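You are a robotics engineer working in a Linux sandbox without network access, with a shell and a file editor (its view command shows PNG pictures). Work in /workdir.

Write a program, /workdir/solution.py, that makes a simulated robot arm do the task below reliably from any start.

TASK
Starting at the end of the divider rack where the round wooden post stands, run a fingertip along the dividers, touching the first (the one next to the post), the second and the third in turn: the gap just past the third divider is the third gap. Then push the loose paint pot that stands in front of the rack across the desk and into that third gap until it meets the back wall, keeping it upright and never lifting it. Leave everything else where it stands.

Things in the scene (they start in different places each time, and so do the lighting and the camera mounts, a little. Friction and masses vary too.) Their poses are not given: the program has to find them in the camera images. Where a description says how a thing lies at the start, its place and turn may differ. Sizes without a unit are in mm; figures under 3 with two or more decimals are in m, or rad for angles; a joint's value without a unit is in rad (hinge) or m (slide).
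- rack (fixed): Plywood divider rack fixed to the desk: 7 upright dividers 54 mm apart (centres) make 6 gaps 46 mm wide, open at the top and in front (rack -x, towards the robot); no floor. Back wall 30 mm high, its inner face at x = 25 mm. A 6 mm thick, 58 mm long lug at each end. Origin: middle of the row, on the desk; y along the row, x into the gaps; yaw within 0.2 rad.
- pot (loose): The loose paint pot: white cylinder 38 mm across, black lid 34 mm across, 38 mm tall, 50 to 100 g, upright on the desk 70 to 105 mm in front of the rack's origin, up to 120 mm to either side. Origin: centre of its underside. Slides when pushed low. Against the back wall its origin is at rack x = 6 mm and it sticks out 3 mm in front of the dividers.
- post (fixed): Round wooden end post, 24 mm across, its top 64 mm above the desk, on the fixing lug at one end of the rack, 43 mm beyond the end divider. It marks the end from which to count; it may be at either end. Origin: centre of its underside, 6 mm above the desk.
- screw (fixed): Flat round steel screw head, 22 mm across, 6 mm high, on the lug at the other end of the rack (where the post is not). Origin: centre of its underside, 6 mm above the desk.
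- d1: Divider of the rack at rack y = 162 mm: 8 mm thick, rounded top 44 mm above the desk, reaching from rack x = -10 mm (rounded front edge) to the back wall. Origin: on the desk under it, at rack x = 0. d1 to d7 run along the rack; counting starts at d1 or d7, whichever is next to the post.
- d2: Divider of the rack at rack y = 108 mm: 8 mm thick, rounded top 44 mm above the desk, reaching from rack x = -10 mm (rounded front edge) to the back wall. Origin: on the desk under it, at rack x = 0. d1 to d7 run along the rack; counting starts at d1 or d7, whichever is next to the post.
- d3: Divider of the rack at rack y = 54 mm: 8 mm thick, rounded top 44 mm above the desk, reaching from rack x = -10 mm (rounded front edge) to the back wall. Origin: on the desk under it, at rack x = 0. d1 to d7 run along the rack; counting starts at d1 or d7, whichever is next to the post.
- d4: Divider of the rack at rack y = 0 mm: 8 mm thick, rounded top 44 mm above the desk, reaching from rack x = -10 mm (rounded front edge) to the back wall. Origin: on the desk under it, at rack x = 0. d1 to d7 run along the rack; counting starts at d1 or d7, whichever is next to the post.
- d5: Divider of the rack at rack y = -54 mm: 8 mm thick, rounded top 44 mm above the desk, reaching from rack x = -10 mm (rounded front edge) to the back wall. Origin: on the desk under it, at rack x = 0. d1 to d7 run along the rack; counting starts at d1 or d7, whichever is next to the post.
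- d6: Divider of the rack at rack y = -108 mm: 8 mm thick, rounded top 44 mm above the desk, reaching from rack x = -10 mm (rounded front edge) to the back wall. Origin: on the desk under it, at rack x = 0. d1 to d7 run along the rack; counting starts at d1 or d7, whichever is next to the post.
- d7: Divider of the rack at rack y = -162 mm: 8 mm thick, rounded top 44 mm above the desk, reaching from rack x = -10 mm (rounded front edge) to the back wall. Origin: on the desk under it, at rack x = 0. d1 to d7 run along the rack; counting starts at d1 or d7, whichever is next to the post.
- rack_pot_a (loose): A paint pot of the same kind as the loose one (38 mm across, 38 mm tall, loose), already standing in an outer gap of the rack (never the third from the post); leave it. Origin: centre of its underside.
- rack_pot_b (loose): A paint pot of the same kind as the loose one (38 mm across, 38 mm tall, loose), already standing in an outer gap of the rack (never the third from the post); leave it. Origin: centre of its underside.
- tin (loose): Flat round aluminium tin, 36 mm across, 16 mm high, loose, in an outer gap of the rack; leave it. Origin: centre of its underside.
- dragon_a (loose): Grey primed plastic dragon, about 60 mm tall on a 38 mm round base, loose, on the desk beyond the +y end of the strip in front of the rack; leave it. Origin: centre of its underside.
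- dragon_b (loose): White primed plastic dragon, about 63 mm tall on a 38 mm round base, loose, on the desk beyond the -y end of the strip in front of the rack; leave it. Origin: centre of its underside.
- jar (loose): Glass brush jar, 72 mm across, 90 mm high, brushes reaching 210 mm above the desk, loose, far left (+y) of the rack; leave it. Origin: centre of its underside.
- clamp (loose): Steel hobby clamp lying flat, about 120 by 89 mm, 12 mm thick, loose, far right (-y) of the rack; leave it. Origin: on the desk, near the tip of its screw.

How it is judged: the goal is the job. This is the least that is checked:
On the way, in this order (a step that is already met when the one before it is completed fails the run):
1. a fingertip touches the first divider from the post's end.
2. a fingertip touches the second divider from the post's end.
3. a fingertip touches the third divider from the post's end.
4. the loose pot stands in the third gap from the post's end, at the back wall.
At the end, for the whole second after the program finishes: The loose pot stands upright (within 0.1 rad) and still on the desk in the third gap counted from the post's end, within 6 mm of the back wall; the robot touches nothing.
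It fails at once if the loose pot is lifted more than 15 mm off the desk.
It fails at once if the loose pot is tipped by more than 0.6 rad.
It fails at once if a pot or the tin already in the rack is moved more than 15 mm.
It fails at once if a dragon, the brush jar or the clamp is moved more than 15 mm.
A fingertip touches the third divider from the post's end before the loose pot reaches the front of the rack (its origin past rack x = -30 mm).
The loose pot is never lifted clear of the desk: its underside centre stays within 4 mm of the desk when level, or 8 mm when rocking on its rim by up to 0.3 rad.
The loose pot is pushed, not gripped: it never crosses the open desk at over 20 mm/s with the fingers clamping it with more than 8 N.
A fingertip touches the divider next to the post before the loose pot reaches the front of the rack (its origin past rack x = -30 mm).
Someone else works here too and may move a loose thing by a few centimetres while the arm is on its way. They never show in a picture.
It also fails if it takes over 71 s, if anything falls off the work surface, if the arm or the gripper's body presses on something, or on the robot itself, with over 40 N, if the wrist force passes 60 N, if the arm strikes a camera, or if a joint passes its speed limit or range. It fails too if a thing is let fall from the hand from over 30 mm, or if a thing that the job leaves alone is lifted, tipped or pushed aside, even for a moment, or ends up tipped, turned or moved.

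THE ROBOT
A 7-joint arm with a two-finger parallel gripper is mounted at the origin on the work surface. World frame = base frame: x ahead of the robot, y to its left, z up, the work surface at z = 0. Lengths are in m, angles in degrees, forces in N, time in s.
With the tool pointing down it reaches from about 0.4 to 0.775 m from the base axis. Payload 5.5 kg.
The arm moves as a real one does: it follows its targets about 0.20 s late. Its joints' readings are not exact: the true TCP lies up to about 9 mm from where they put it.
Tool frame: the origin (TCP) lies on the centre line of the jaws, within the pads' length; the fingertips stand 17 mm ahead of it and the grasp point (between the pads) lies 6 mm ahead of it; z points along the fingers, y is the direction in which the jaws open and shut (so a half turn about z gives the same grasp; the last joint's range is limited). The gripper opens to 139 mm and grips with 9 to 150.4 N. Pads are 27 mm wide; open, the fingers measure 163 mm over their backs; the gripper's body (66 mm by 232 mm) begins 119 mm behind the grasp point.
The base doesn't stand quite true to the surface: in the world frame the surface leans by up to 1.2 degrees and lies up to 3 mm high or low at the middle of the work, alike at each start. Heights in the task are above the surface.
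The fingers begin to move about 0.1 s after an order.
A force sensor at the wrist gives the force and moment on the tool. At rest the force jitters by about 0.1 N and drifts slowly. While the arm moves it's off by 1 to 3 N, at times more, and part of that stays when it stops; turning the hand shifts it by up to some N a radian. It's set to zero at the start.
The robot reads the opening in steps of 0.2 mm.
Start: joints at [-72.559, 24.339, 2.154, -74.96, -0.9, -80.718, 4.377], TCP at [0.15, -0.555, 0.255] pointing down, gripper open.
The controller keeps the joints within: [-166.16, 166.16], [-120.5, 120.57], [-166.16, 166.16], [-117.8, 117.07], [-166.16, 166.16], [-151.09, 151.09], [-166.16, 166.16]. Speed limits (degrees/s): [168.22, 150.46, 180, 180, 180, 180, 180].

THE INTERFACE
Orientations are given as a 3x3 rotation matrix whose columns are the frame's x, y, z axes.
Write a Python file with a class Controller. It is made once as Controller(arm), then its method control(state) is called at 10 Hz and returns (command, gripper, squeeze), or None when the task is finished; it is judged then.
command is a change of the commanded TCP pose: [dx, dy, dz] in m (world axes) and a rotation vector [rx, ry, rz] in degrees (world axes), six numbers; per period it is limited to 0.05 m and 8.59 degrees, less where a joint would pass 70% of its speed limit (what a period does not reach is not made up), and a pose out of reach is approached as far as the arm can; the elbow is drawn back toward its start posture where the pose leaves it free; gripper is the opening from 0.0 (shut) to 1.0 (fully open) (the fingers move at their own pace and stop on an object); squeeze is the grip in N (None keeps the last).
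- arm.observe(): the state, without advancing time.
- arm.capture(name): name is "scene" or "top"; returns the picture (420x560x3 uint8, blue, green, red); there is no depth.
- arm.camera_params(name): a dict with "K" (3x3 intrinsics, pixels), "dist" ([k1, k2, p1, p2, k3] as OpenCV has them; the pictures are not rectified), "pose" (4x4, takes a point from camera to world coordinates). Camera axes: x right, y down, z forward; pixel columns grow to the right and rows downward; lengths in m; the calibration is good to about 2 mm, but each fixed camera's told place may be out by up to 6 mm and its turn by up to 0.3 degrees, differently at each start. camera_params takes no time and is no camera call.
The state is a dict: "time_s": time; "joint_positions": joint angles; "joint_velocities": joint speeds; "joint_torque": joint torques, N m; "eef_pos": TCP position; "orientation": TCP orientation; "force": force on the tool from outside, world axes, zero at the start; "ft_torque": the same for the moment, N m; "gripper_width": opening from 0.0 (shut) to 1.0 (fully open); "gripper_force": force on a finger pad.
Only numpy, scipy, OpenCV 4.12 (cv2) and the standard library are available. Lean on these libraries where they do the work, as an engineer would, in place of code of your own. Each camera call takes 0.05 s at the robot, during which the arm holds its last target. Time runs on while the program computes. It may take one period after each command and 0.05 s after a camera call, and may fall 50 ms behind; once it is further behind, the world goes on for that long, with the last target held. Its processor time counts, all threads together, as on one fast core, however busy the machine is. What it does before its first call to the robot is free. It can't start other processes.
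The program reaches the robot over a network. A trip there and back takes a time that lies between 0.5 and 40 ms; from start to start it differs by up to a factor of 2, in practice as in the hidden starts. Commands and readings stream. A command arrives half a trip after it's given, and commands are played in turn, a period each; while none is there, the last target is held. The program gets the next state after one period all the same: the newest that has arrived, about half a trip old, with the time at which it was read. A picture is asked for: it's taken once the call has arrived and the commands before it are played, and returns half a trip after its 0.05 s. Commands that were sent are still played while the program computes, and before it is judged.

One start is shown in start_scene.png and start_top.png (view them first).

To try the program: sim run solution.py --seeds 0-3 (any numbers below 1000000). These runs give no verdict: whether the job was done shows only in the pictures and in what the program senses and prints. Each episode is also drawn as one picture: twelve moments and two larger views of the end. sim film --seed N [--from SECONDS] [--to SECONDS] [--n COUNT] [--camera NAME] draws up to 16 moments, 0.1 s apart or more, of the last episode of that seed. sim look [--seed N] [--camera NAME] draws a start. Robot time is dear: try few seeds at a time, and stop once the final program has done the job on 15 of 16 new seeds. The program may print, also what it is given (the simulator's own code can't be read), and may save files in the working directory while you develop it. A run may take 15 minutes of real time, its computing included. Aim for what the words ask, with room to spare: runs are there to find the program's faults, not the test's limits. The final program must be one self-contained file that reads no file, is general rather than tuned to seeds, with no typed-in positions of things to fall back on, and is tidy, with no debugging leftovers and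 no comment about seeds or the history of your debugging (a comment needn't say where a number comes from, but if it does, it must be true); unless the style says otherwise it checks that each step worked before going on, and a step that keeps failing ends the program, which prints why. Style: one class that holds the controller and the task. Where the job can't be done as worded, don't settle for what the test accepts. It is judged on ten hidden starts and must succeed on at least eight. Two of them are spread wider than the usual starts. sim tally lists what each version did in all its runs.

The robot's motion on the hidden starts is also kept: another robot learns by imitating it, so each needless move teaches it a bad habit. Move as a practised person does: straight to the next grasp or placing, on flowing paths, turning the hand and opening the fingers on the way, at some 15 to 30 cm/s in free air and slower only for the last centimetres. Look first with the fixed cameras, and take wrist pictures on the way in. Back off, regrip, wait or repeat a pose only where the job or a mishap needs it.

View /workdir/start_scene.png

View /workdir/start_top.png

```bash
cd /workdir; ls -la; sim --help; sim run --help; sim look --help; sim film --help; python3 -V; nproc
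```

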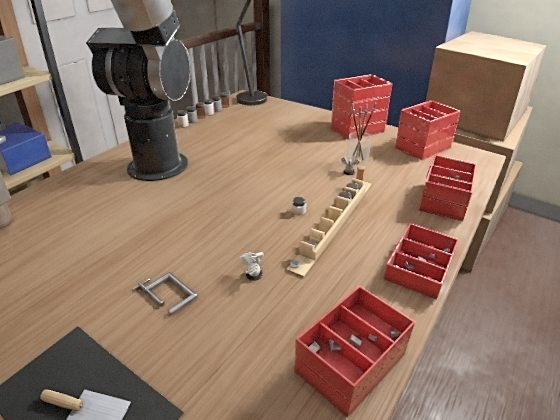

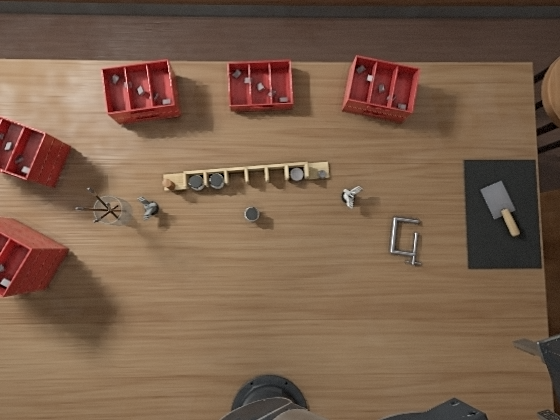

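```text
total 668
drwxr-xr-x  3 agent agent   4096 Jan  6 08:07 .
drwxr-xr-x 23 root  root    4096 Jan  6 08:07 ..
drwxr-xr-x  2 agent agent   4096 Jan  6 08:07 pics
-rw-r--r--  1 agent agent 361360 Jan  1  1970 start_scene.png
-rw-r--r--  1 agent agent 303316 Jan  1  1970 start_top.png
usage: sim [-h] {run,look,film,tally} ...

positional arguments:
  {run,look,film,tally}

options:
  -h, --help            show this help message and exit
usage: sim run [-h] [--seeds SEEDS] [--film] program

positional arguments:
  program

options:
  -h, --help     show this help message and exit
  --seeds SEEDS
  --film
usage: sim look [-h] [--seed SEED] [--camera CAMERA]

options:
  -h, --help       show this help message and exit
  --seed SEED
  --camera CAMERA
usage: sim film [-h] [--seed SEED] [--from START] [--to STOP] [--n N]
                [--camera CAMERA]

options:
  -h, --help       show this help message and exit
  --seed SEED
  --from START
  --to STOP
  --n N
  --camera CAMERA
Python 3.13.15
4
```

```bash
cd /workdir; mkdir -p data; cat > probe.py <<'E'
import numpy as np, cv2, pickle, time, os
class Controller:
    def __init__(s, arm):
        s.arm=arm
        d={n:(arm.camera_params(n),[arm.capture(n) for _ in range(3)]) for n in ("scene","top")}
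        st=arm.observe(); d['state']=st
        k=len(os.listdir('data'))
        pickle.dump(d,open(f'data/p{time.time_ns()}.pkl','wb'))
        print(st); print({n:d[n][0] for n in ("scene","top")})
    def control(s, st): return None
E
sim run probe.py --seeds 0; ls data pics; sim look --seed 1; sim look --seed 1 --camera top; ls pics
```

```text
seed 0: ran (1.72 s)
  peaks (forces smoothed over 0.04 s; joint_speed as a share of its limit): {'wrist_N': 0.05, 'joint_speed': 0.0}
  printed:
    {'time_s': 0.4167, 'joint_positions': array([-72.56205694,  24.34168195,   2.15861759, -74.99848289,
            -0.88951595, -80.72148758,   4.37544304]), 'joint_velocities': array([ 0.00223583, -0.09009776,  0.01626485, -0.07343744,  0.00242325,
            0.00754526,  0.02214911]), 'joint_torque': array([ 6.92359058e-01, -7.34426177e+01, -2.76559285e+00,  2.57038485e+01,
           -1.72642626e+00, -7.51283759e-02, -1.73764535e-02]), 'eef_pos': array([ 0.15046144, -0.55459778,  0.25519368]), 'orientation': array([[ 2.61742994e-01, -9.65137607e-01, -7.02564125e-05],
           [-9.65137275e-01, -2.61742963e-01,  8.13093126e-04],
           [-8.03135876e-04, -1.45014347e-04, -9.99999667e-01]]), 'force': array([-0.12483232, -0.01605053, -0.04884268]), 'ft_torque': array([-0.00439549, -0.0051455 , -0.00364092]), 'gripper_force': 0.0, 'gripper_width': 0.9997837058399424}
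    {'scene': {'K': array([[401.40290456,   0.        , 279.14124146],
           [  0.        , 401.40290456, 204.63207021],
           [  0.        ,   0.        ,   1.        ]]), 'dist': array([-0.10765937,  0.        ,  0.        ,  0.        ,  0.        ]), 'pose': array([[ 0.83104616,  0.32761575, -0.44947769,  0.97825489],
           [ 0.55612232, -0.50323446,  0.66142501, -0.69874398],
           [-0.00949941, -0.7996393 , -0.60040549,  0.66740575],
           [ 0.        ,  0.        ,  0.        ,  1.        ]])}, 'top': {'K': array([[440.86242079,   0.        , 275.14655251],
           [  0.        , 440.86242079, 209.55505792],
           [  0.        ,   0.        ,   1.        ]]), 'dist': array([0.02523041, 0.        , 0.        , 0.        , 0.        ]), 'pose': array([[-0.00730452, -0.99726653,  0.07352627,  0.43192938],
           [-0.9999219 ,  0.00653869, -0.01065108, -0.00267111],
           [ 0.0101412 , -0.07359833, -0.9972364 ,  1.17641666],
           [ 0.        ,  0.        ,  0.        ,  1.        ]])}}
1 run
data:
p1799222864843124095.pkl

pics:
picture: /workdir/pics/look_1.png
picture: /workdir/pics/look_2.png
look_1.png
look_2.png
```

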